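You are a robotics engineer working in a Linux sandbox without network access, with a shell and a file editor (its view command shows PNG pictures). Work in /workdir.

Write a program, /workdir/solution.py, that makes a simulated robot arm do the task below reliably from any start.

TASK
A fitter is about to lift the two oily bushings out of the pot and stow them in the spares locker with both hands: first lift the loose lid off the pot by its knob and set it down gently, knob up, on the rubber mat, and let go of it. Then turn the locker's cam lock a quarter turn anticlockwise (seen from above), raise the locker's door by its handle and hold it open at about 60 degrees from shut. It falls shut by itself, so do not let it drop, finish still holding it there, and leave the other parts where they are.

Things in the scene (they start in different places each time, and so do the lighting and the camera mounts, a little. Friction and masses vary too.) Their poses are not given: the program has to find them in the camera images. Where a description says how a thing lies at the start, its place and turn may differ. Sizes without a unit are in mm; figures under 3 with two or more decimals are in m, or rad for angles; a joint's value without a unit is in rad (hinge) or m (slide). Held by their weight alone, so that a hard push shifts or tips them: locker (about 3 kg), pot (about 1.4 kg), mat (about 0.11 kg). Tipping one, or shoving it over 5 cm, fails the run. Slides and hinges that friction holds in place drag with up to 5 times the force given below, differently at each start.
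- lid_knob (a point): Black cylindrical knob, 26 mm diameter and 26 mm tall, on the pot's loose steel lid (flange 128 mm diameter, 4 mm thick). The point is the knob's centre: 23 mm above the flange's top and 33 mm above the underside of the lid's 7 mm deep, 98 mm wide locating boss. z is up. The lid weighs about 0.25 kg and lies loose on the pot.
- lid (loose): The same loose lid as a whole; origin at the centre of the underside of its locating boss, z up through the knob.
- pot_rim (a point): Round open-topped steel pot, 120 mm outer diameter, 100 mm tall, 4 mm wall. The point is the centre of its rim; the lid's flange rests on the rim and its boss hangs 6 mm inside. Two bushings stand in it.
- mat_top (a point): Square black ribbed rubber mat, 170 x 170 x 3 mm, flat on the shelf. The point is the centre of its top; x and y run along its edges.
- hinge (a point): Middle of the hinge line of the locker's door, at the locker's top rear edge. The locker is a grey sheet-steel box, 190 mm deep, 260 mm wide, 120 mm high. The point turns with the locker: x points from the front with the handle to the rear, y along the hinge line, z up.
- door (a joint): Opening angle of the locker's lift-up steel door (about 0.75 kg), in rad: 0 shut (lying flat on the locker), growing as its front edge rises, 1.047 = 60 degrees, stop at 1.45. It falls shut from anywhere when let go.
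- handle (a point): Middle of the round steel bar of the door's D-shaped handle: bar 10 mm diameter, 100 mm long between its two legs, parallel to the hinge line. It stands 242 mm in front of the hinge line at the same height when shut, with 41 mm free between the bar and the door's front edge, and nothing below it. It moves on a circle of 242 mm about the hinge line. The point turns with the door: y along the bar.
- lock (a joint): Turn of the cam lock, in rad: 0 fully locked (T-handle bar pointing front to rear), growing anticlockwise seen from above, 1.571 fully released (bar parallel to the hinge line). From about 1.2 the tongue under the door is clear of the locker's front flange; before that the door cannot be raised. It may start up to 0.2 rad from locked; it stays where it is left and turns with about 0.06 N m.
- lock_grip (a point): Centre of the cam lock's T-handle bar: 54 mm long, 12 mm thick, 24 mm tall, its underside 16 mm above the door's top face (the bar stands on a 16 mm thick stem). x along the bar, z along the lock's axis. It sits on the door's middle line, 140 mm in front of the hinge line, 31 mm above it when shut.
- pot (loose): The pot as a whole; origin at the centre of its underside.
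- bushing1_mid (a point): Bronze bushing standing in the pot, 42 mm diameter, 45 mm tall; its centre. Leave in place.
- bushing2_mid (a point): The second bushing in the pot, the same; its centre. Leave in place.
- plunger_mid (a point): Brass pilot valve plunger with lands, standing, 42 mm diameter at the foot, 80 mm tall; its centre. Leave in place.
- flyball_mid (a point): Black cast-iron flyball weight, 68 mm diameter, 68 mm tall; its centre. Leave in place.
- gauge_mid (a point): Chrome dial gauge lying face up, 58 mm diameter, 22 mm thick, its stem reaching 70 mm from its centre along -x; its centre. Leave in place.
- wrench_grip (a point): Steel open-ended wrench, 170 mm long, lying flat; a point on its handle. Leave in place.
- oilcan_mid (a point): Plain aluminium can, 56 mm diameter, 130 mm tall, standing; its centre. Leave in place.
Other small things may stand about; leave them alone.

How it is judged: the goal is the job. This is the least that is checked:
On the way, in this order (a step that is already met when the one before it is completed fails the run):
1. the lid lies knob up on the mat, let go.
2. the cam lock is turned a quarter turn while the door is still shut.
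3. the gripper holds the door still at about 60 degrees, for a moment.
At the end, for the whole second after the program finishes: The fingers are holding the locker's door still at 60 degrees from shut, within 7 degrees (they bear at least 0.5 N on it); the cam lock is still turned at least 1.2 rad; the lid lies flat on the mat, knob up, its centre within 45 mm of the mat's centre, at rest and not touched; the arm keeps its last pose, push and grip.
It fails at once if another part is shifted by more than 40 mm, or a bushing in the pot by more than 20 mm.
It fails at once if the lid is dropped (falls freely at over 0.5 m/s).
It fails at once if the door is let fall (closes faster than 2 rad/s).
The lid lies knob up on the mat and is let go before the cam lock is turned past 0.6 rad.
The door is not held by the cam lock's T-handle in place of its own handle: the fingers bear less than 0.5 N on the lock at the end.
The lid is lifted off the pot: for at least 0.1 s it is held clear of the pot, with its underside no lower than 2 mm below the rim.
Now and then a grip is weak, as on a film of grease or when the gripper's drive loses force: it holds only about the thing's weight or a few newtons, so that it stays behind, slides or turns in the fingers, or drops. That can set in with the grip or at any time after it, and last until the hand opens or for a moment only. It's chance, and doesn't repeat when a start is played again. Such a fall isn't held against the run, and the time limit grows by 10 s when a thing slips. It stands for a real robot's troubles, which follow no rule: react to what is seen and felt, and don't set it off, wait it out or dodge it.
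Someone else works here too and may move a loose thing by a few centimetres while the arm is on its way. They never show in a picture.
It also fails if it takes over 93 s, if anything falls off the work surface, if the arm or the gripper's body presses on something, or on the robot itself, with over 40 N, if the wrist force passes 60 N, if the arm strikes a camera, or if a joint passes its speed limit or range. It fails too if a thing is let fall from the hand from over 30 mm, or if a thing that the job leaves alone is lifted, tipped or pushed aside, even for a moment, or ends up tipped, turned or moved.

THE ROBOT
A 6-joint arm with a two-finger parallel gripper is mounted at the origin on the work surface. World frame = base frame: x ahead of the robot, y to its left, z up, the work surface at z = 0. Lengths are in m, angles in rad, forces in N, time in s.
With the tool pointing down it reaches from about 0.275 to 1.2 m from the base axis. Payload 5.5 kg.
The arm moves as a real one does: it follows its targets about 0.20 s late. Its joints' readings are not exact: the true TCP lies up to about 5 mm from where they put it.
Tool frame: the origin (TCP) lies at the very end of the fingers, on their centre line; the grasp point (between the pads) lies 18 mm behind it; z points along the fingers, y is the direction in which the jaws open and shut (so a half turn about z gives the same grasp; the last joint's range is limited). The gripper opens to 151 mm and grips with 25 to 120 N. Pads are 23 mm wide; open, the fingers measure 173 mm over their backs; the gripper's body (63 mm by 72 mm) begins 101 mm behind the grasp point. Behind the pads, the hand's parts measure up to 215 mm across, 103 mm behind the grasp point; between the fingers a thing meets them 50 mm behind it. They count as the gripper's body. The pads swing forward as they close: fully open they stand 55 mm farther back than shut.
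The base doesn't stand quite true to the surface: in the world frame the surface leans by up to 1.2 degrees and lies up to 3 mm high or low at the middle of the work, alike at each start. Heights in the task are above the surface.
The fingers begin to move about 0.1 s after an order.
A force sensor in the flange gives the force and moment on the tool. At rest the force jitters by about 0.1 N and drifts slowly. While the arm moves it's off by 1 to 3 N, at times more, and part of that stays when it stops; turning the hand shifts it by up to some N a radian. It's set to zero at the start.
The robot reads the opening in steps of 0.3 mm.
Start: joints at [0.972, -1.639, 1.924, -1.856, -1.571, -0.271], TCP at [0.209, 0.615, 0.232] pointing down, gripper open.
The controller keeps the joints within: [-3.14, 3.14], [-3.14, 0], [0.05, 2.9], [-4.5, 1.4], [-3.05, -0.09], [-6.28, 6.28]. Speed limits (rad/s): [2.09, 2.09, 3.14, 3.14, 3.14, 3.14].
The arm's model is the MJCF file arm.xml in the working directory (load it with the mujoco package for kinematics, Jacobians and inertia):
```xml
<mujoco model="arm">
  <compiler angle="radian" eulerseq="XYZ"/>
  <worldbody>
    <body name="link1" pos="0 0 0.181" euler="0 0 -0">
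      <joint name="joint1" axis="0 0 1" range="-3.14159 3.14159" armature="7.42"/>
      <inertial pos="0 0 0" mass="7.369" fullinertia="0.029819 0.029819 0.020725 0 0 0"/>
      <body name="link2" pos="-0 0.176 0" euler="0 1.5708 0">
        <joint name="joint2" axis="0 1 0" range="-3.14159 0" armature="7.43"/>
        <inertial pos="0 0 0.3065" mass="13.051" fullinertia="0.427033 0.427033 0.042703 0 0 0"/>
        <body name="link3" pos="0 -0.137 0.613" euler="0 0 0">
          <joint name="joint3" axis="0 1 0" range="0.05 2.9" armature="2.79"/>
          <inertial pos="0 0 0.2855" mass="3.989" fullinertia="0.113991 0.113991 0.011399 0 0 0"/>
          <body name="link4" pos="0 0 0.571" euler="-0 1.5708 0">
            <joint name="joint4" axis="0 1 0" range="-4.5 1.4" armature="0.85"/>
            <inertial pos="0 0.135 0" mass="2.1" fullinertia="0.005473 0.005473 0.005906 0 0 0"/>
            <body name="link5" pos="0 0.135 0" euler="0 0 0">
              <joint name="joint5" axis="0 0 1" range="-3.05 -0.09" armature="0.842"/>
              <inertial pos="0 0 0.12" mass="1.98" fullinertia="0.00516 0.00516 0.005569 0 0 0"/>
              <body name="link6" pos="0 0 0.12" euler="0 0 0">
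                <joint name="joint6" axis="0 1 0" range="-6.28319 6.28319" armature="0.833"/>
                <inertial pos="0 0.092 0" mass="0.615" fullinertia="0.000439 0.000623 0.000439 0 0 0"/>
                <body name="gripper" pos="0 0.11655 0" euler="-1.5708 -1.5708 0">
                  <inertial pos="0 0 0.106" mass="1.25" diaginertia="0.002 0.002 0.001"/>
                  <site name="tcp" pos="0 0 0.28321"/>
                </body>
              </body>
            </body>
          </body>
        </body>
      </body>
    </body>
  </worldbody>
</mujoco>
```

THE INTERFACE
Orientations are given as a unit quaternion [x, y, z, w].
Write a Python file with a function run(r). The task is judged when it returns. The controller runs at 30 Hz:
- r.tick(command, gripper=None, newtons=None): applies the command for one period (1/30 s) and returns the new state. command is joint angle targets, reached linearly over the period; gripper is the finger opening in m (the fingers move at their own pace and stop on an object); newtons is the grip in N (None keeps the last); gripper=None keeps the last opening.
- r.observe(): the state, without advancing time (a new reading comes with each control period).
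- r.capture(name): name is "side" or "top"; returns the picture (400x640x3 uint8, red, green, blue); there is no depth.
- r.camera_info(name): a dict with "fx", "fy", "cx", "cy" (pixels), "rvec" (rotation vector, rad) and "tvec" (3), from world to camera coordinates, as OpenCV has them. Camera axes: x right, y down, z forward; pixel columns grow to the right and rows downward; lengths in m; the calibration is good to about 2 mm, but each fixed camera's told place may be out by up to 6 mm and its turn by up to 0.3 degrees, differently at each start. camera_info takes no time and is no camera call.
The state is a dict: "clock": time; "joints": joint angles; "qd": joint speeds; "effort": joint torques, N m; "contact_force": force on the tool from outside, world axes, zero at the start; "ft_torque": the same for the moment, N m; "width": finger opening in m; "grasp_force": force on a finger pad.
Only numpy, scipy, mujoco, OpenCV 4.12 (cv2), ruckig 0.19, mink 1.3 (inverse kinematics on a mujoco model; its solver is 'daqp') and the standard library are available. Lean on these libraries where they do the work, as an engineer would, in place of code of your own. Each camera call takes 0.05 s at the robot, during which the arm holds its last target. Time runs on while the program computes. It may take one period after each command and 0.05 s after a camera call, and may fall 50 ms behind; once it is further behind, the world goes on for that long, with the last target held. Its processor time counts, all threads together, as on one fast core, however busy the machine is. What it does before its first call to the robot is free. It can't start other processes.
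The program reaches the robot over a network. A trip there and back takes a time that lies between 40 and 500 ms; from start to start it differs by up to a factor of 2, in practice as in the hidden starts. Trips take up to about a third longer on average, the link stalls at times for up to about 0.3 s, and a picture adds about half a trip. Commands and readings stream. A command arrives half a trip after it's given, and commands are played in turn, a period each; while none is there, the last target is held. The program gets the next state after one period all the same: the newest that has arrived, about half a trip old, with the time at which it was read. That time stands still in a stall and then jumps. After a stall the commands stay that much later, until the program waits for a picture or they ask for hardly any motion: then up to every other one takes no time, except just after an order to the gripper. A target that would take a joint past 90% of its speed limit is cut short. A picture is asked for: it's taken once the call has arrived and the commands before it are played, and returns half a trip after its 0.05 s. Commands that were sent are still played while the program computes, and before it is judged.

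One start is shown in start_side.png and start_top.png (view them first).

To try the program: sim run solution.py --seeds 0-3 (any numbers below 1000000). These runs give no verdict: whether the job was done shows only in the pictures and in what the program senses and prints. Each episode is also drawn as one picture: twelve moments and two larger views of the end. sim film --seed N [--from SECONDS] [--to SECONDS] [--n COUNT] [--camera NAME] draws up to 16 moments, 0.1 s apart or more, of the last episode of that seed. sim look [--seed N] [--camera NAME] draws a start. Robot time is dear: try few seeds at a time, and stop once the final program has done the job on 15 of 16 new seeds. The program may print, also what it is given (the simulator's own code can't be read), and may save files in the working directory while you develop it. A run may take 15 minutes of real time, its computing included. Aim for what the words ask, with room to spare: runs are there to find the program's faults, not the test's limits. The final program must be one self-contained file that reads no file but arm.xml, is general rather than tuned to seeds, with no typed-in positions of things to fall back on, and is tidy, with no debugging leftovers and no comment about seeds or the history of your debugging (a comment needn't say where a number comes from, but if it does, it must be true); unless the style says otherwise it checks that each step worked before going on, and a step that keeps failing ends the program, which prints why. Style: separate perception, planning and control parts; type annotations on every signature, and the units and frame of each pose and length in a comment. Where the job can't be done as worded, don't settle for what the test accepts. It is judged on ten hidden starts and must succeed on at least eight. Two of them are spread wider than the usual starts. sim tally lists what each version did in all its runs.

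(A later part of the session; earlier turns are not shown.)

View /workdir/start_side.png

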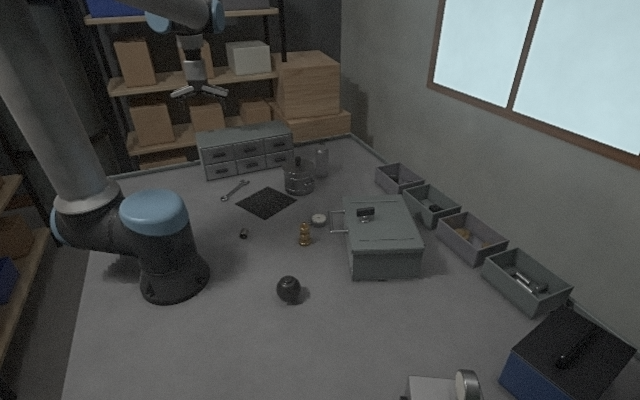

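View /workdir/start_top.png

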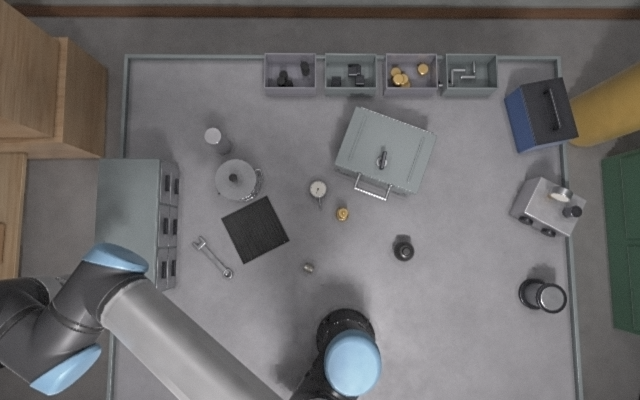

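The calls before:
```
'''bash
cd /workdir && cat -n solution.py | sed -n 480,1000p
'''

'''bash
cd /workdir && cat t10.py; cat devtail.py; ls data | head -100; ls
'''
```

```text
   480	
   481	    def turned(self, angle: float) -> Pose:
   482	        """The pose turned anticlockwise by `angle` (rad) about the vertical through the TCP."""
   483	        return replace(self, turn=Rotation.from_rotvec(angle * UP) * self.turn)
   484	
   485	
   486	def hand_pose(position: Array, fingers: Array, jaws: Array, near: Pose) -> Pose:
   487	    """TCP at `position` (m), z along `fingers`, y along +-`jaws`, whichever is closer to `near`; world."""
   488	    y = jaws - (jaws @ fingers) * fingers
   489	    y /= np.linalg.norm(y)
   490	    if y @ near.turn.apply([0, 1, 0]) < 0:
   491	        y = -y
   492	    return Pose(position, Rotation.from_matrix(np.c_[np.cross(y, fingers), y, fingers]))
   493	
   494	
   495	def heading(yaw: float) -> Array:
   496	    """Level unit vector (world) at `yaw` (rad)."""
   497	    return np.array([np.cos(yaw), np.sin(yaw), 0.0])
   498	
   499	
   500	def sighting_poses(views: Sequence[View], target: Array, near: Pose) -> Iterator[Pose]:
   501	    """Hand poses close to `target` (m, world) with a plain backdrop in both views, best first."""
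   502	    steps = np.arange(-0.24, 0.25, 0.02)
   503	    points = np.array([[target[0] + x, target[1] + y, SIGHTING_HEIGHT] for x in steps for y in steps])
   504	    distance = np.hypot(points[:, 0], points[:, 1])
   505	    points = points[(distance > 0.38) & (distance < 0.78)]
   506	    cost = sum(backdrop_clutter(view, points) for view in views) + np.linalg.norm(points - target, axis=1)
   507	    fingers = Rotation.from_rotvec(SIGHTING_LEAN).apply(-UP)
   508	    for _ in range(3):
   509	        point = points[cost.argmin()]
   510	        yield hand_pose(point, fingers, np.cross(fingers, point - views[0].camera.centre), near)
   511	        cost[np.linalg.norm(points - point, axis=1) < 0.06] = np.inf
   512	
   513	
   514	def knob_grasp(lid: Array, side: Camera, near: Pose) -> Pose:
   515	    """Grasp from above that leaves the knob in the side camera's sight, between the fingers."""
   516	    return hand_pose(lid[:3] - KNOB_DEPTH * UP, -UP, np.cross(UP, lid[:3] - side.centre), near)
   517	
   518	
   519	def lid_over(mat: Array, gap: float, hand: Pose) -> Pose:
   520	    """Where `hand` holds the lid's underside `gap` (m) above the middle of the mat."""
   521	    return replace(hand, position=mat[:3] + (gap + LID_DROP) * UP)
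   522	
   523	
   524	def tbar_grasp(locker: Array, lock: float, near: Pose) -> Pose:
   525	    """Grasp from above across the T-bar, with the lock at `lock` (rad)."""
   526	    return hand_pose(locker[:3] - TBAR_DEPTH * UP, -UP, heading(locker[3] + lock + np.pi / 2), near)
   527	
   528	
   529	def handle_point(locker: Array, door: float) -> Array:
   530	    """Middle of the handle's bar (m, world) with the door open by `door` (rad)."""
   531	    return placed(locker, HINGE + DOOR_RADIUS * np.array([-np.cos(door), 0.0, np.sin(door)]))
   532	
   533	
   534	def handle_grasp(locker: Array, near: Pose) -> Pose:
   535	    """Grasp from above across the handle; the round bar turns between the pads as the door rises."""
   536	    return hand_pose(handle_point(locker, 0.0) - HANDLE_DEPTH * UP, -UP, heading(locker[3]), near)
   537	
   538	
   539	def progress(length: float, speed: float, acceleration: float) -> Array:
   540	    """Share of a path of `length` (m) covered after each control period, from rest to rest."""
   541	    if length < 1e-6:
   542	        return np.ones(1)
   543	    move, trajectory = ruckig.InputParameter(1), ruckig.Trajectory(1)
   544	    move.current_position, move.target_position = [0.0], [length]
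   545	    move.max_velocity, move.max_acceleration, move.max_jerk = [speed], [acceleration], [6 * acceleration]
   546	    ruckig.Ruckig(1).calculate(move, trajectory)
   547	    times = np.minimum(np.arange(PERIOD, trajectory.duration + PERIOD, PERIOD), trajectory.duration)
   548	    return np.array([trajectory.at_time(t)[0][0] for t in times]) / length
   549	
   550	
   551	def straight_path(start: Pose, goal: Pose, speed: float, acceleration: float) -> Iterator[Pose]:
   552	    """One pose per control period along a straight line; a turn of 1 rad counts as 0.3 m."""
   553	    shift, turn = goal.position - start.position, (goal.turn * start.turn.inv()).as_rotvec()
   554	    for share in progress(max(np.linalg.norm(shift), 0.3 * np.linalg.norm(turn)), speed, acceleration):
   555	        yield Pose(start.position + share * shift, Rotation.from_rotvec(share * turn) * start.turn)
   556	
   557	
   558	def door_path(start: Pose, locker: Array) -> Iterator[tuple[float, Pose]]:
   559	    """Door angle (rad) and hand pose for each control period, from the grasp on the shut door's handle.
   560	
   561	    The hand keeps pointing down, so the bar rolls down the front pad; the hand rises by that much more.
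   562	    """
   563	    for share in progress(DOOR_OPEN * DOOR_RADIUS, 0.045, 0.05):
   564	        door = share * DOOR_OPEN
   565	        rolled = door * HANDLE_DIAMETER / 2 * UP
   566	        yield door, start.shifted(handle_point(locker, door) - handle_point(locker, 0.0) + rolled)
   567	
   568	
   569	# ======================================================================================
   570	# Control
   571	# ======================================================================================
   572	
   573	SENSOR_LEVER = 0.39      # m, from the point the moment is read about to the pads (measured)
   574	YIELD_RATE = 0.0003      # m/s per N of sideways force
   575	GRIP_FORCE = 30.0        # N
   576	FIRM_FORCE = 18.0        # N, least force on a pad in a sound grip
   577	PAD_SQUEEZE = 0.0015     # m, by which the opening reads less than the thing held (measured)
   578	
   579	
   580	class Arm:
   581	    """Streams hand poses and gripper orders to the robot and reads its senses."""
   582	
   583	    def __init__(self, robot: Any) -> None:
   584	        self.robot = robot
   585	        model = mujoco.MjModel.from_xml_path("arm.xml")
   586	        self.commanded, self.measured = mink.Configuration(model), mink.Configuration(model)
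   587	        self.task = mink.FrameTask("tcp", "site", position_cost=1.0, orientation_cost=0.3)
   588	        self.state = robot.observe()
   589	        self.commanded.update(self.state["joints"])
   590	        self.target = self.pose()
   591	        self.moment_zero = np.zeros(3)   # N m, world
   592	        self.weakened = False            # the pads' force has sagged since this was last cleared
   593	
   594	    def pose(self) -> Pose:
   595	        """Hand pose according to the latest joint readings."""
   596	        self.measured.update(self.state["joints"])
   597	        frame = self.measured.get_transform_frame_to_world("tcp", "site")
   598	        return Pose(frame.translation(), Rotation.from_matrix(frame.rotation().as_matrix()))
   599	
   600	    def preferred(self) -> Pose:
   601	        """The hand pose that the next one should be near: the present one, with the last joint unwound."""
   602	        wound = self.commanded.q[5]   # rad, growing clockwise seen from above
   603	        return self.target.turned(np.sign(wound) * np.clip(abs(wound) - 1.0, 0.0, 1.3))
   604	
   605	    def step(self, target: Pose, width: float | None = None) -> None:
   606	        """Command a hand pose, and optionally a finger opening (m), for one period."""
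   607	        turn = mink.SO3.from_matrix(target.turn.as_matrix())
   608	        self.task.set_target(mink.SE3.from_rotation_and_translation(turn, target.position))
   609	        for _ in range(2):
   610	            self.commanded.integrate_inplace(mink.solve_ik(self.commanded, [self.task], 1.0, "daqp", 1e-9), 1.0)
   611	        self.target = target
   612	        self.state = self.robot.tick(self.commanded.q, width, GRIP_FORCE)
   613	        self.weakened |= self.state["grasp_force"] < FIRM_FORCE
   614	
   615	    def move(self, goal: Pose, speed: float = 0.4, acceleration: float = 0.9, width: float | None = None,
   616	             until: Callable[[], bool] | None = None) -> bool:
   617	        """Move in a straight line (m/s, m/s^2); False if `until` cut the move short."""
   618	        for pose in straight_path(self.target, goal, speed, acceleration):
   619	            self.step(pose, width)
   620	            width = None
   621	            if until is not None and until():
   622	                return False
   623	        return True
   624	
   625	    def travel(self, goal: Pose, width: float | None = None) -> None:
   626	        """Go to `goal` over the top of everything, opening to `width` (m) on the way, and come to rest."""
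   627	        if self.target.position[2] < TRAVEL_HEIGHT - 0.001:
   628	            self.move(self.target.at_height(TRAVEL_HEIGHT + 0.015))
   629	        self.move(goal.at_height(max(goal.position[2], TRAVEL_HEIGHT)), width=width)
   630	        self.move(goal)
   631	        self.settle()
   632	
   633	    def hold(self, seconds: float) -> list[dict[str, Any]]:
   634	        """Keep the target for a while; returns the states read."""
   635	        states = []
   636	        for _ in range(round(seconds / PERIOD)):
   637	            self.step(self.target)
   638	            states.append(self.state)
   639	        return states
   640	
   641	    def settle(self) -> None:
   642	        """Wait until the arm has caught up with its target, for at most 1.5 s."""
   643	        for _ in range(45):
   644	            self.step(self.target)
   645	            if np.abs(self.state["joints"] - self.commanded.q).max() < 5e-4:
   646	                return
   647	
   648	    def open_to(self, width: float) -> None:
   649	        """Open the fingers to `width` (m) and wait for them."""
   650	        self.step(self.target, width)
   651	        for _ in range(75):
   652	            if self.state["width"] > width - 0.003:
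   653	                return
   654	            self.step(self.target)
   655	        raise StepFailed("the fingers do not open")
   656	
   657	    def tare(self) -> None:
   658	        """Take the present moment as that of a free hand."""
   659	        self.moment_zero = np.mean([state["ft_torque"] for state in self.hold(0.1)], axis=0)
   660	
   661	    def side_force(self) -> Array:
   662	        """Level force (N, world) on the downward fingers, from the moment, which drifts least."""
   663	        moment = self.state["ft_torque"] - self.moment_zero
   664	        return np.array([-moment[1], moment[0], 0.0]) / SENSOR_LEVER
   665	
   666	    def give(self, slack: float) -> Array:
   667	        """This period's shift (m, world) that yields to side force beyond `slack` (N)."""
   668	        force = self.side_force()
   669	        size = np.linalg.norm(force)
   670	        return force / max(size, 1e-9) * np.clip(size - slack, 0.0, 15.0) * YIELD_RATE * PERIOD
   671	
   672	    def holds(self, size: float, tolerance: float = 0.0025) -> bool:
   673	        """Whether the pads press on something `size` (m) thick."""
   674	        return abs(self.state["width"] + PAD_SQUEEZE - size) < tolerance and self.state["grasp_force"] > 1.0
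   675	
   676	    def reach_down(self, goal: Pose) -> bool:
   677	        """Lower the open fingers round a thing; backs off and returns False if they meet it."""
   678	        start = self.target
   679	        clear = self.move(goal, 0.04, 0.4, until=lambda: self.state["grasp_force"] > 2.0)
   680	        if clear:
   681	            self.settle()
   682	        if not clear or self.state["grasp_force"] > 2.0:
   683	            self.step(self.pose())
   684	            self.move(start)
   685	            return False
   686	        return True
   687	
   688	    def grip(self, size: float) -> bool:
   689	        """Close slowly on a thing `size` (m) thick, centring on it by feel; True if it is held firmly."""
   690	        self.tare()
   691	        width = min(self.state["width"], size + 0.016)
   692	        for _ in range(150):
   693	            if np.linalg.norm(self.side_force()) < 4.0:
   694	                width -= 0.02 * PERIOD
   695	            self.step(self.target.shifted(self.give(0.3)), width)
   696	            if width < size - 0.002:
   697	                break
   698	        self.step(self.target.shifted(0.0005 * UP), 0.0)   # the pads swing forward as they tighten
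   699	        last_loose = self.state["clock"]
   700	        for _ in range(60):
   701	            self.step(self.target.shifted(self.give(0.3)))
   702	            if not self.holds(size):
   703	                last_loose = self.state["clock"]
   704	            elif self.state["clock"] > last_loose + 0.35 and np.linalg.norm(self.side_force()) < 1.5:
   705	                break
   706	        return self.holds(size) and self.state["grasp_force"] > FIRM_FORCE
   707	
   708	    def turn_lock(self, angle: float) -> bool:
   709	        """Turn the gripped T-bar by `angle` (rad), drifting onto its axis; False if it pries the fingers apart."""
   710	        shift = np.zeros(3)   # m, world
   711	        for pose in straight_path(self.target, self.target.turned(angle), 0.18, 0.4):
   712	            shift += self.give(1.0)
   713	            self.step(pose.shifted(shift))
   714	            if self.state["width"] > TBAR_SIZE[1] + 0.005:
   715	                break
   716	        self.hold(0.6)
   717	        return self.holds(TBAR_SIZE[1], 0.0015)
   718	
   719	    def swing_door(self, locker: Array) -> bool:
   720	        """Lead the gripped handle up its arc, corrected by feel; True if it is held still at the top.
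   721	
   722	        Otherwise the fingers are empty, or have brought the door back down.
   723	        """
   724	        rear = heading(locker[3])
   725	        shift = np.zeros(3)   # m, world
   726	        way = []
   727	        for door, pose in door_path(self.target, locker):
   728	            give = self.give(0.8)
   729	            # Once the door is on its way, a fore-and-aft force means that the arc is too high or low.
   730	            steep = np.clip((door - 0.15) / 0.2, 0.0, 1.0)
   731	            give -= steep * (give @ rear) * (rear + UP / np.tan(max(door, 0.15)))
   732	            shift = np.clip(shift + give, -0.008, 0.008)
   733	            way.append(pose.shifted(shift))
   734	            self.step(way[-1])
   735	            if self.state["width"] < HANDLE_DIAMETER / 3:
   736	                return False
   737	        if np.ptp([state["width"] for state in self.hold(1.5)[-15:]]) < 0.001 and self.holds(HANDLE_DIAMETER, 0.004):
   738	            return True
   739	        for pose in reversed(way):
   740	            if self.state["width"] < HANDLE_DIAMETER / 3 or self.state["grasp_force"] < 0.3:
   741	                break
   742	            self.step(pose)
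   743	        self.hold(0.5)
   744	        return False
   745	
   746	    def touch_down(self, floor: float, speed: float, lost: Callable[[], bool]) -> bool:
   747	        """Creep (m/s) towards TCP height `floor` (m, world); True once what is held rests on something."""
   748	        lifts = [state["contact_force"][2] for state in self.hold(0.2)]   # N, upward
   749	
   750	        def loaded() -> bool:
   751	            lifts.append(self.state["contact_force"][2])
   752	            return lifts[-1] - np.median(lifts[-30:]) > 2.0 or lost()
   753	
   754	        while not (lost() or self.move(self.target.at_height(floor), speed, 0.1, until=loaded)):
   755	            level = np.median(lifts[-30:])
   756	            self.step(self.target.at_height(self.pose().position[2]))
   757	            if np.median([state["contact_force"][2] for state in self.hold(0.4)]) - level > 1.5:
   758	                return not lost()
   759	        return False
   760	
   761	
   762	# ======================================================================================
   763	# The job
   764	# ======================================================================================
   765	
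   766	ATTEMPTS = 4
   767	LID_TOLERANCE = 0.028    # m, lid's centre from the mat's
   768	MOVED = "it seems to have been moved"
   769	SLIPPED = "it slipped in the fingers"
   770	
   771	
   772	class Job:
   773	    """The steps in their order, each checked and repeated if it did not work."""
   774	
   775	    def __init__(self, robot: Any) -> None:
   776	        self.robot = robot
   777	        self.arm = Arm(robot)
   778	        self.cameras = {name: Camera(robot.camera_info(name)) for name in ("top", "side")}
   779	        self.sightings: dict[str, list[Sighting]] = {name: [] for name in self.cameras}
   780	        self.parked = self.arm.target   # leaves the work in sight of both cameras
   781	        self.top, self.side = self.view("top"), self.view("side")
   782	        # Placements, m and rad, world.
   783	        self.lid = find_lid(self.top, self.side, [KNOB_ON_POT])
   784	        self.mat = find_mat(self.top)
   785	        self.locker = np.zeros(4)   # found when its turn comes
   786	        self.lock = 0.1             # rad, nearly locked until it has been read
   787	        self.false_alarm = False    # the last thing that seemed to have been moved had not
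   788	
   789	    def report(self, message: str) -> None:
   790	        """Print a line of progress."""
   791	        print(f"{self.arm.state['clock']:5.1f} s  {message}")
   792	
   793	    def view(self, name: str) -> View:
   794	        """Take a picture."""
   795	        return View(self.cameras[name], self.robot.capture(name))
   796	
   797	    def survey(self) -> None:
   798	        """Move the arm out of the way and take fresh pictures."""
   799	        jaws = self.parked.turn.apply([0, 1, 0])
   800	        self.arm.travel(hand_pose(self.parked.position, -UP, jaws, self.arm.preferred()))
   801	        self.top, self.side = self.view("top"), self.view("side")
   802	
   803	    def calibrate_near(self, shape: Shape, placement: Array) -> None:
   804	        """Show the cameras the fingertips near a thing, until both agree on where that thing is."""
   805	        backdrops = {"top": self.top, "side": self.side}
   806	        for pose in sighting_poses([self.top, self.side], placement[:3], self.arm.preferred()):
   807	            self.arm.travel(pose, width=0.0)
   808	            hand = self.arm.pose()
   809	            pixels = {name: find_fingertips(self.view(name), backdrops[name], hand) for name in self.cameras}
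   810	            if any(pixel is None for pixel in pixels.values()):
   811	                continue
   812	            sightings = {name: [*self.sightings[name], (hand.position, pixels[name])] for name in self.cameras}
   813	            for name, camera in self.cameras.items():
   814	                camera.calibrate(sightings[name])
   815	            if disagreement(self.top, self.side, shape, placement) < 0.009:
   816	                self.sightings = sightings
   817	                return
   818	        raise StepFailed("the cameras could not be calibrated on the fingertips")
   819	
   820	    def repeat(self, step: Callable[[], str | None], name: str) -> None:
   821	        """Try a step, which returns what went wrong or None, until it works."""
   822	        for _ in range(ATTEMPTS):
   823	            trouble = step()
   824	            self.report(f"{name}: {trouble or 'done'}")
   825	            if trouble is None:
   826	                return
   827	        raise StepFailed(f"{name} failed {ATTEMPTS} times; the last time, {trouble}")
   828	
   829	    def approach(self, hover: Pose, width: float, shape: Shape, placement: Array) -> bool:
   830	        """Go to `hover`, fingers `width` (m) apart; False if the thing no longer seems to be at `placement`."""
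   831	        self.arm.travel(hover, width)
   832	        skip, self.false_alarm = self.false_alarm, False
   833	        return skip or moved_to(self.view("side"), self.side, shape, placement) is None
   834	
   835	    # ---- lid ----
   836	
   837	    def locate_lid_and_mat(self, heights: Sequence[float]) -> None:
   838	        """Place both from the latest survey, the knob being near one of the heights (m)."""
   839	        self.lid = triangulate(self.top, self.side, LID, find_lid(self.top, self.side, heights))
   840	        self.mat = triangulate(self.top, self.side, MAT, find_mat(self.top, self.mat))
   841	
   842	    def pick_lid(self) -> str | None:
   843	        """Take hold of the lid's knob."""
   844	        grasp = knob_grasp(self.lid, self.cameras["side"], self.arm.preferred())
   845	        if not self.approach(grasp.at_height(self.lid[2] + KNOB_SIZE / 2 + HOVER), 0.064, LID, self.lid):
   846	            return MOVED
   847	        if not self.arm.reach_down(grasp):
   848	            return "the fingers met something on the way down"
   849	        if not self.arm.grip(KNOB_SIZE):
   850	            return "the fingers got no firm hold on the knob"
   851	        return None
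   852	
   853	    def carry_lid(self) -> str | None:
   854	        """Lift the gripped lid over everything and rest it on the middle of the mat."""
   855	        arm = self.arm
   856	
   857	        def lost() -> bool:
   858	            return arm.state["width"] < KNOB_SIZE - 0.008
   859	
   860	        def carry(goal: Pose, speed: float) -> bool:
   861	            """Go to `goal` (world) at `speed` (m/s); False if the lid is lost."""
   862	            if arm.move(goal, speed, 0.5, until=lost):
   863	                arm.settle()
   864	            return not lost()
   865	
   866	        lifted = arm.move(arm.target.at_height(CARRY_HEIGHT + LID_DROP), 0.1, 0.3, until=lost)
   867	        if not (lifted and carry(lid_over(self.mat, CARRY_HEIGHT - self.mat[2], arm.target), 0.25)):
   868	            return SLIPPED
   869	        arm.weakened = False
   870	        side = self.view("side")
   871	        sag = max(lid_sag(side, arm.target.position + KNOB_DEPTH * UP), 0.0)
   872	        moved = moved_to(side, self.side, MAT, self.mat)
   873	        if moved is not None:
   874	            self.mat = moved
   875	            arm.move(lid_over(self.mat, CARRY_HEIGHT - self.mat[2], arm.target), 0.25, 0.5)
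   876	        # Down to this gap nothing can be hit, however the knob slides in the fingers.
   877	        gap = KNOB_SIZE + 0.005   # m
   878	        if not carry(lid_over(self.mat, gap, arm.target), 0.15):
   879	            return SLIPPED
   880	        if not arm.weakened:
   881	            arm.move(lid_over(self.mat, min(sag + 0.009, gap), arm.target), 0.05, 0.3, until=lambda: arm.weakened)
   882	            arm.settle()
   883	        floor = lid_over(self.mat, -0.012, arm.target).position[2]
   884	        if not arm.touch_down(floor, 0.004 if arm.weakened else 0.002, lost):
   885	            return SLIPPED if lost() else "the mat was not felt under the lid"
   886	        return None
   887	
   888	    def put_lid_on_mat(self) -> str | None:
   889	        """Carry the lid, let go, and see from out of the way where it lies."""
   890	        before = self.lid
   891	        trouble = self.pick_lid() or self.carry_lid()
   892	        self.arm.open_to(0.05)
   893	        self.survey()
   894	        self.locate_lid_and_mat([KNOB_OVER_BOSS, KNOB_ON_POT])
   895	        self.false_alarm = trouble == MOVED and np.linalg.norm((self.lid - before)[:2]) < 0.005
   896	        offset = self.lid[:3] - self.mat[:3] - KNOB_OVER_BOSS * UP
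   897	        if np.linalg.norm(offset[:2]) < LID_TOLERANCE and abs(offset[2]) < 0.025:
   898	            return None
   899	        return trouble or "the lid lies off the middle of the mat"
   900	
   901	    # ---- locker ----
   902	
   903	    def locate_locker(self) -> None:
   904	        """Place the locker and read its lock from the latest survey."""
   905	        rough = find_locker(self.top, self.side, self.lock)
   906	        self.locker = triangulate(self.top, self.side, locker_shape(self.lock), rough)
   907	        self.lock = lock_angle([self.top, self.side], self.locker)
   908	
   909	    def reach_locker(self, grasp: Pose, rise: float, width: float) -> str | None:
   910	        """Come down to `grasp` from `rise` (m) above it, fingers `width` (m) apart; on trouble, look again."""
   911	        before = self.locker
   912	        if not self.approach(grasp.shifted(rise * UP), width, locker_shape(self.lock), self.locker):
   913	            trouble = MOVED
   914	        elif not self.arm.reach_down(grasp):
   915	            trouble = "the fingers met something on the way down"
   916	        else:
   917	            return None
   918	        self.survey()
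   919	        self.locate_locker()
   920	        self.false_alarm = trouble == MOVED and np.linalg.norm((self.locker - before)[:2]) < 0.005
   921	        return trouble
   922	
   923	    def release_lock(self) -> str | None:
   924	        """Turn the T-bar until it is parallel to the hinge line."""
   925	        arm = self.arm
   926	        rise = TBAR_DEPTH + TBAR_SIZE[2] / 2 + HOVER   # m
   927	        trouble = self.reach_locker(tbar_grasp(self.locker, self.lock, arm.preferred()), rise, 0.044)
   928	        if trouble:
   929	            return trouble
   930	        followed = arm.grip(TBAR_SIZE[1]) and arm.turn_lock(LOCK_RELEASED + PAD_TWIST - self.lock)
   931	        arm.open_to(max(0.044, arm.state["width"] + 0.02))
   932	        arm.move(arm.target.shifted((rise + 0.015) * UP))
   933	        arm.settle()
   934	        self.lock = lock_angle([self.view("side")], self.locker)
   935	        if followed and abs(self.lock - LOCK_RELEASED) < 0.25:
   936	            return None
   937	        return f"the T-bar stayed behind, at {self.lock:.2f} rad"
   938	
   939	    def open_door(self) -> str | None:
   940	        """Raise the door by its handle and hold it there."""
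   941	        arm = self.arm
   942	        rise = HANDLE_DEPTH + HANDLE_DIAMETER / 2 + HOVER   # m
   943	        trouble = self.reach_locker(handle_grasp(self.locker, arm.preferred()), rise, 0.036)
   944	        if trouble:
   945	            return trouble
   946	        if not arm.grip(HANDLE_DIAMETER):
   947	            trouble = "the fingers got no firm hold on the handle"
   948	        elif not arm.swing_door(self.locker):
   949	            trouble = SLIPPED
   950	        if trouble:
   951	            arm.open_to(0.036)
   952	        return trouble
   953	
   954	    def do(self) -> None:
   955	        """Do the whole job."""
   956	        self.calibrate_near(LID, self.lid)
   957	        self.locate_lid_and_mat([KNOB_ON_POT])
   958	        self.repeat(self.put_lid_on_mat, "lid onto the mat")
   959	        self.locker = find_locker(self.top, self.side, self.lock)
   960	        self.calibrate_near(locker_shape(self.lock), self.locker)
   961	        self.locate_locker()
   962	        self.repeat(self.release_lock, "releasing the lock")
   963	        self.repeat(self.open_door, "opening the door")
   964	
   965	
   966	def run(r: Any) -> None:
   967	    """Entry point."""
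   968	    try:
   969	        Job(r).do()
   970	    except StepFailed as failure:
   971	        print(f"Stopped: {failure}")
```

```text
from t4 import *
import glob,time
from multiprocessing import Pool
out=[]
def req(f,l,n):
    b=strongest(f,9); o=[x.support for x in b if np.linalg.norm((x.placement-b[0].placement)[:2])>.06]
    out.append((b[0].support,o[0] if o else 0)); return b[0].placement
S.require=req
def one(f):
    out.clear(); cv2.setNumThreads(1); d=pickle.load(open(f,'rb'))
    if 'pics' in d: d={'top':[d['pics'][0][1]],'side':[d['pics'][1][1]],'top_info':d['info'][0],'side_info':d['info'][1]}
    V=[View(Camera(d[n+'_info']),d[n][0]) for n in('top','side')]
    t=time.process_time(); m=find_mat(V[0]); t=time.process_time()-t; l=find_lid(*V,[.127]); k=find_locker(*V,.1)
    im=d['top'][0].copy()
    for M,p in((MAT,m),(LID,l),((PLATE,HANDLE),k)):
        for e in V[0].camera.project(placed(p,outline_of(V[0].camera,M,p).ends)): cv2.line(im,*[tuple(x) for x in e.round().astype(int)],(255,0,0))
    return np.r_[np.ravel(out),m[:2],l[:2],k[[0,1,3]],t],im[70:290,160:600]
if __name__=='__main__':
    F=sorted(glob.glob('data/g_*'))+sorted(glob.glob('old/r_*'))[::2]+['data/r_7752073487.pkl']; G=Pool(4).map(one,F); O=np.array([g[0] for g in G]); np.set_printoptions(precision=2)
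    print(len(O),'min',O.min(0),'\n   max',O.max(0))
    mg=(O[:,0:6:2]-O[:,1:6:2]).min(1); k=np.argsort(np.minimum(mg,O[:,0:6:2].min(1)-.4))[:12]
    for i in k: print(i,O[i])
    cv2.imwrite('pics/z1.png',np.vstack([np.hstack([G[i][1] for i in k[j:j+4]]) for j in(0,4,8)])[...,::-1])

FAULTS={}
_run=run
def run(r):
    import pickle,time,sys
    rec={'info':[r.camera_info(n) for n in('top','side')],'log':[],'pics':[],'calls':[]}
    cnt={}
    class W:
        w=None
        def observe(s): return r.observe()
        def camera_info(s,n): return r.camera_info(n)
        def tick(s,q,g=None,n=None):
            f=sys._getframe(2); nm=f.f_code.co_name+'/'+f.f_back.f_code.co_name
            for key,(at,wd,dur) in FAULTS.items():
                if key in nm: cnt[key]=cnt.get(key,0)+1
                if key in cnt:
                    if cnt[key]>at and key not in nm: cnt[key]+=1
                    if cnt[key]==at and key in nm: g=wd; print('   INJECT',key)
                    if dur and cnt[key]==at+dur: g=0.
            st=r.tick(q,g,n); s.w=s.w if g is None else g
            f=sys._getframe(2); names=[f.f_code.co_name,f.f_back.f_code.co_name]
            rec['log'].append(('/'.join(names),np.array(q),s.w,st)); return st
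        def capture(s,n):
            im=r.capture(n); rec['pics'].append((n,im,r.observe())); return im
    G=globals()
    def wrap(name):
        f=G[name]
        def g(*a):
            t=time.process_time(); o=f(*a); ex=''
            if name=='find_fingertips' and o is not None: ex=o-a[0].camera.project(a[2].position)
            rec['calls'].append((name,len(rec['pics']),o)); print('        ',name,o,ex,'(%.2fs)'%(time.process_time()-t)); return o
        G[name]=g
    np.set_printoptions(precision=4,suppress=True)
    for n in 'find_fingertips triangulate moved_to lock_angle lid_sag disagreement'.split(): wrap(n)
    og=Arm.grip
    def grip(s,size):
        p=s.target.position; o=og(s,size); print('         grip %.1fs'%s.state['clock'],o,'shift mm',(s.target.position-p)*1e3,'w %.1f F %.1f'%(s.state['width']*1e3,s.state['grasp_force'])); return o
    Arm.grip=grip
    ot=Arm.touch_down
    def td(s,*d):
        p=s.target.position; o=ot(s,*d); print('         touch %.1fs'%s.state['clock'],o,'after mm %.1f'%((p-s.target.position)[2]*1e3)); return o
    Arm.touch_down=td
    J=[]; oi=Job.do
    def do(s): J.append(s); oi(s)
    Job.do=do
    try:
        w=W(); _run(w)
        if J:
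            j=J[0]; v=j.view('side'); j.view('top'); rec['locker']=j.locker; rec['cams']=[([a for a,b in v],[b for a,b in v]) for v in j.sightings.values()]
    finally:
        name='data/r_%d.pkl'%(time.time_ns()//1000%10**10); pickle.dump(rec,open(name,'wb')); print(name)
e_1799223908616151450.pkl
e_1799223923430536088.pkl
f_1799224050698133891.pkl
f_1799224050724261957.pkl
f_1799224052846679578.pkl
g_1799223580559866393.pkl
g_1799223581053661028.pkl
g_1799223581212369746.pkl
g_1799223581943126048.pkl
g_1799223587621429231.pkl
g_1799223588197928571.pkl
g_1799223588779350218.pkl
g_1799223588991846508.pkl
g_1799227638410059813.pkl
g_1799227638574107449.pkl
g_1799227644308120590.pkl
g_1799227644379194234.pkl
g_1799227644393044060.pkl
g_1799227644439839160.pkl
g_1799227650080661228.pkl
g_1799227650512289758.pkl
g_1799227650591134521.pkl
g_1799227650817680428.pkl
g_1799227655937433641.pkl
g_1799227656326212430.pkl
g_1799227656524690287.pkl
g_1799227656768952234.pkl
g_1799227662170213911.pkl
g_1799227662848011926.pkl
g_1799227662872586630.pkl
g_1799227663051302412.pkl
g_1799227668415465713.pkl
g_1799227668899003222.pkl
g_1799227669016675020.pkl
g_1799227669412995001.pkl
g_1799227674682738878.pkl
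g_1799227675273645208.pkl
g_1799227675661536184.pkl
g_1799227676069685778.pkl
g_1799227681695024290.pkl
g_1799227682047093472.pkl
g_1799227682049660955.pkl
g_1799227682642876492.pkl
g_1799227688457139023.pkl
g_1799227688743670288.pkl
g_1799227688870912498.pkl
g_1799227689633104296.pkl
g_1799227694609019189.pkl
g_1799227694643540820.pkl
g_1799227695383182093.pkl
g_1799227696319212362.pkl
g_1799227700820569030.pkl
g_1799227700885546710.pkl
g_1799227700960227654.pkl
g_1799227702272126192.pkl
g_1799227706184389351.pkl
g_1799227706566752356.pkl
g_1799227706735566837.pkl
g_1799227708831221944.pkl
g_1799227711411300338.pkl
g_1799227712140928646.pkl
g_1799227712176222739.pkl
g_1799227713982764452.pkl
r_6998449262.pkl
r_7752073487.pkl
arm.xml
arm0.py
arm1.py
avg.py
bl.py
chk.py
data
dev.py
devtail.py
ex1.py
ex1_.py
ex2.py
ex2_.py
f1.py
f2.py
grab.py
lg.py
old
ov.py
per.py
pics
solution.py
start_side.png
start_top.png
t1.py
t10.py
t2.py
t3.py
t4.py
t5.py
t6.py
t7.py
t8.py
t9.py
tl.py
v.py
v2.py
v3.py
v4.py
```

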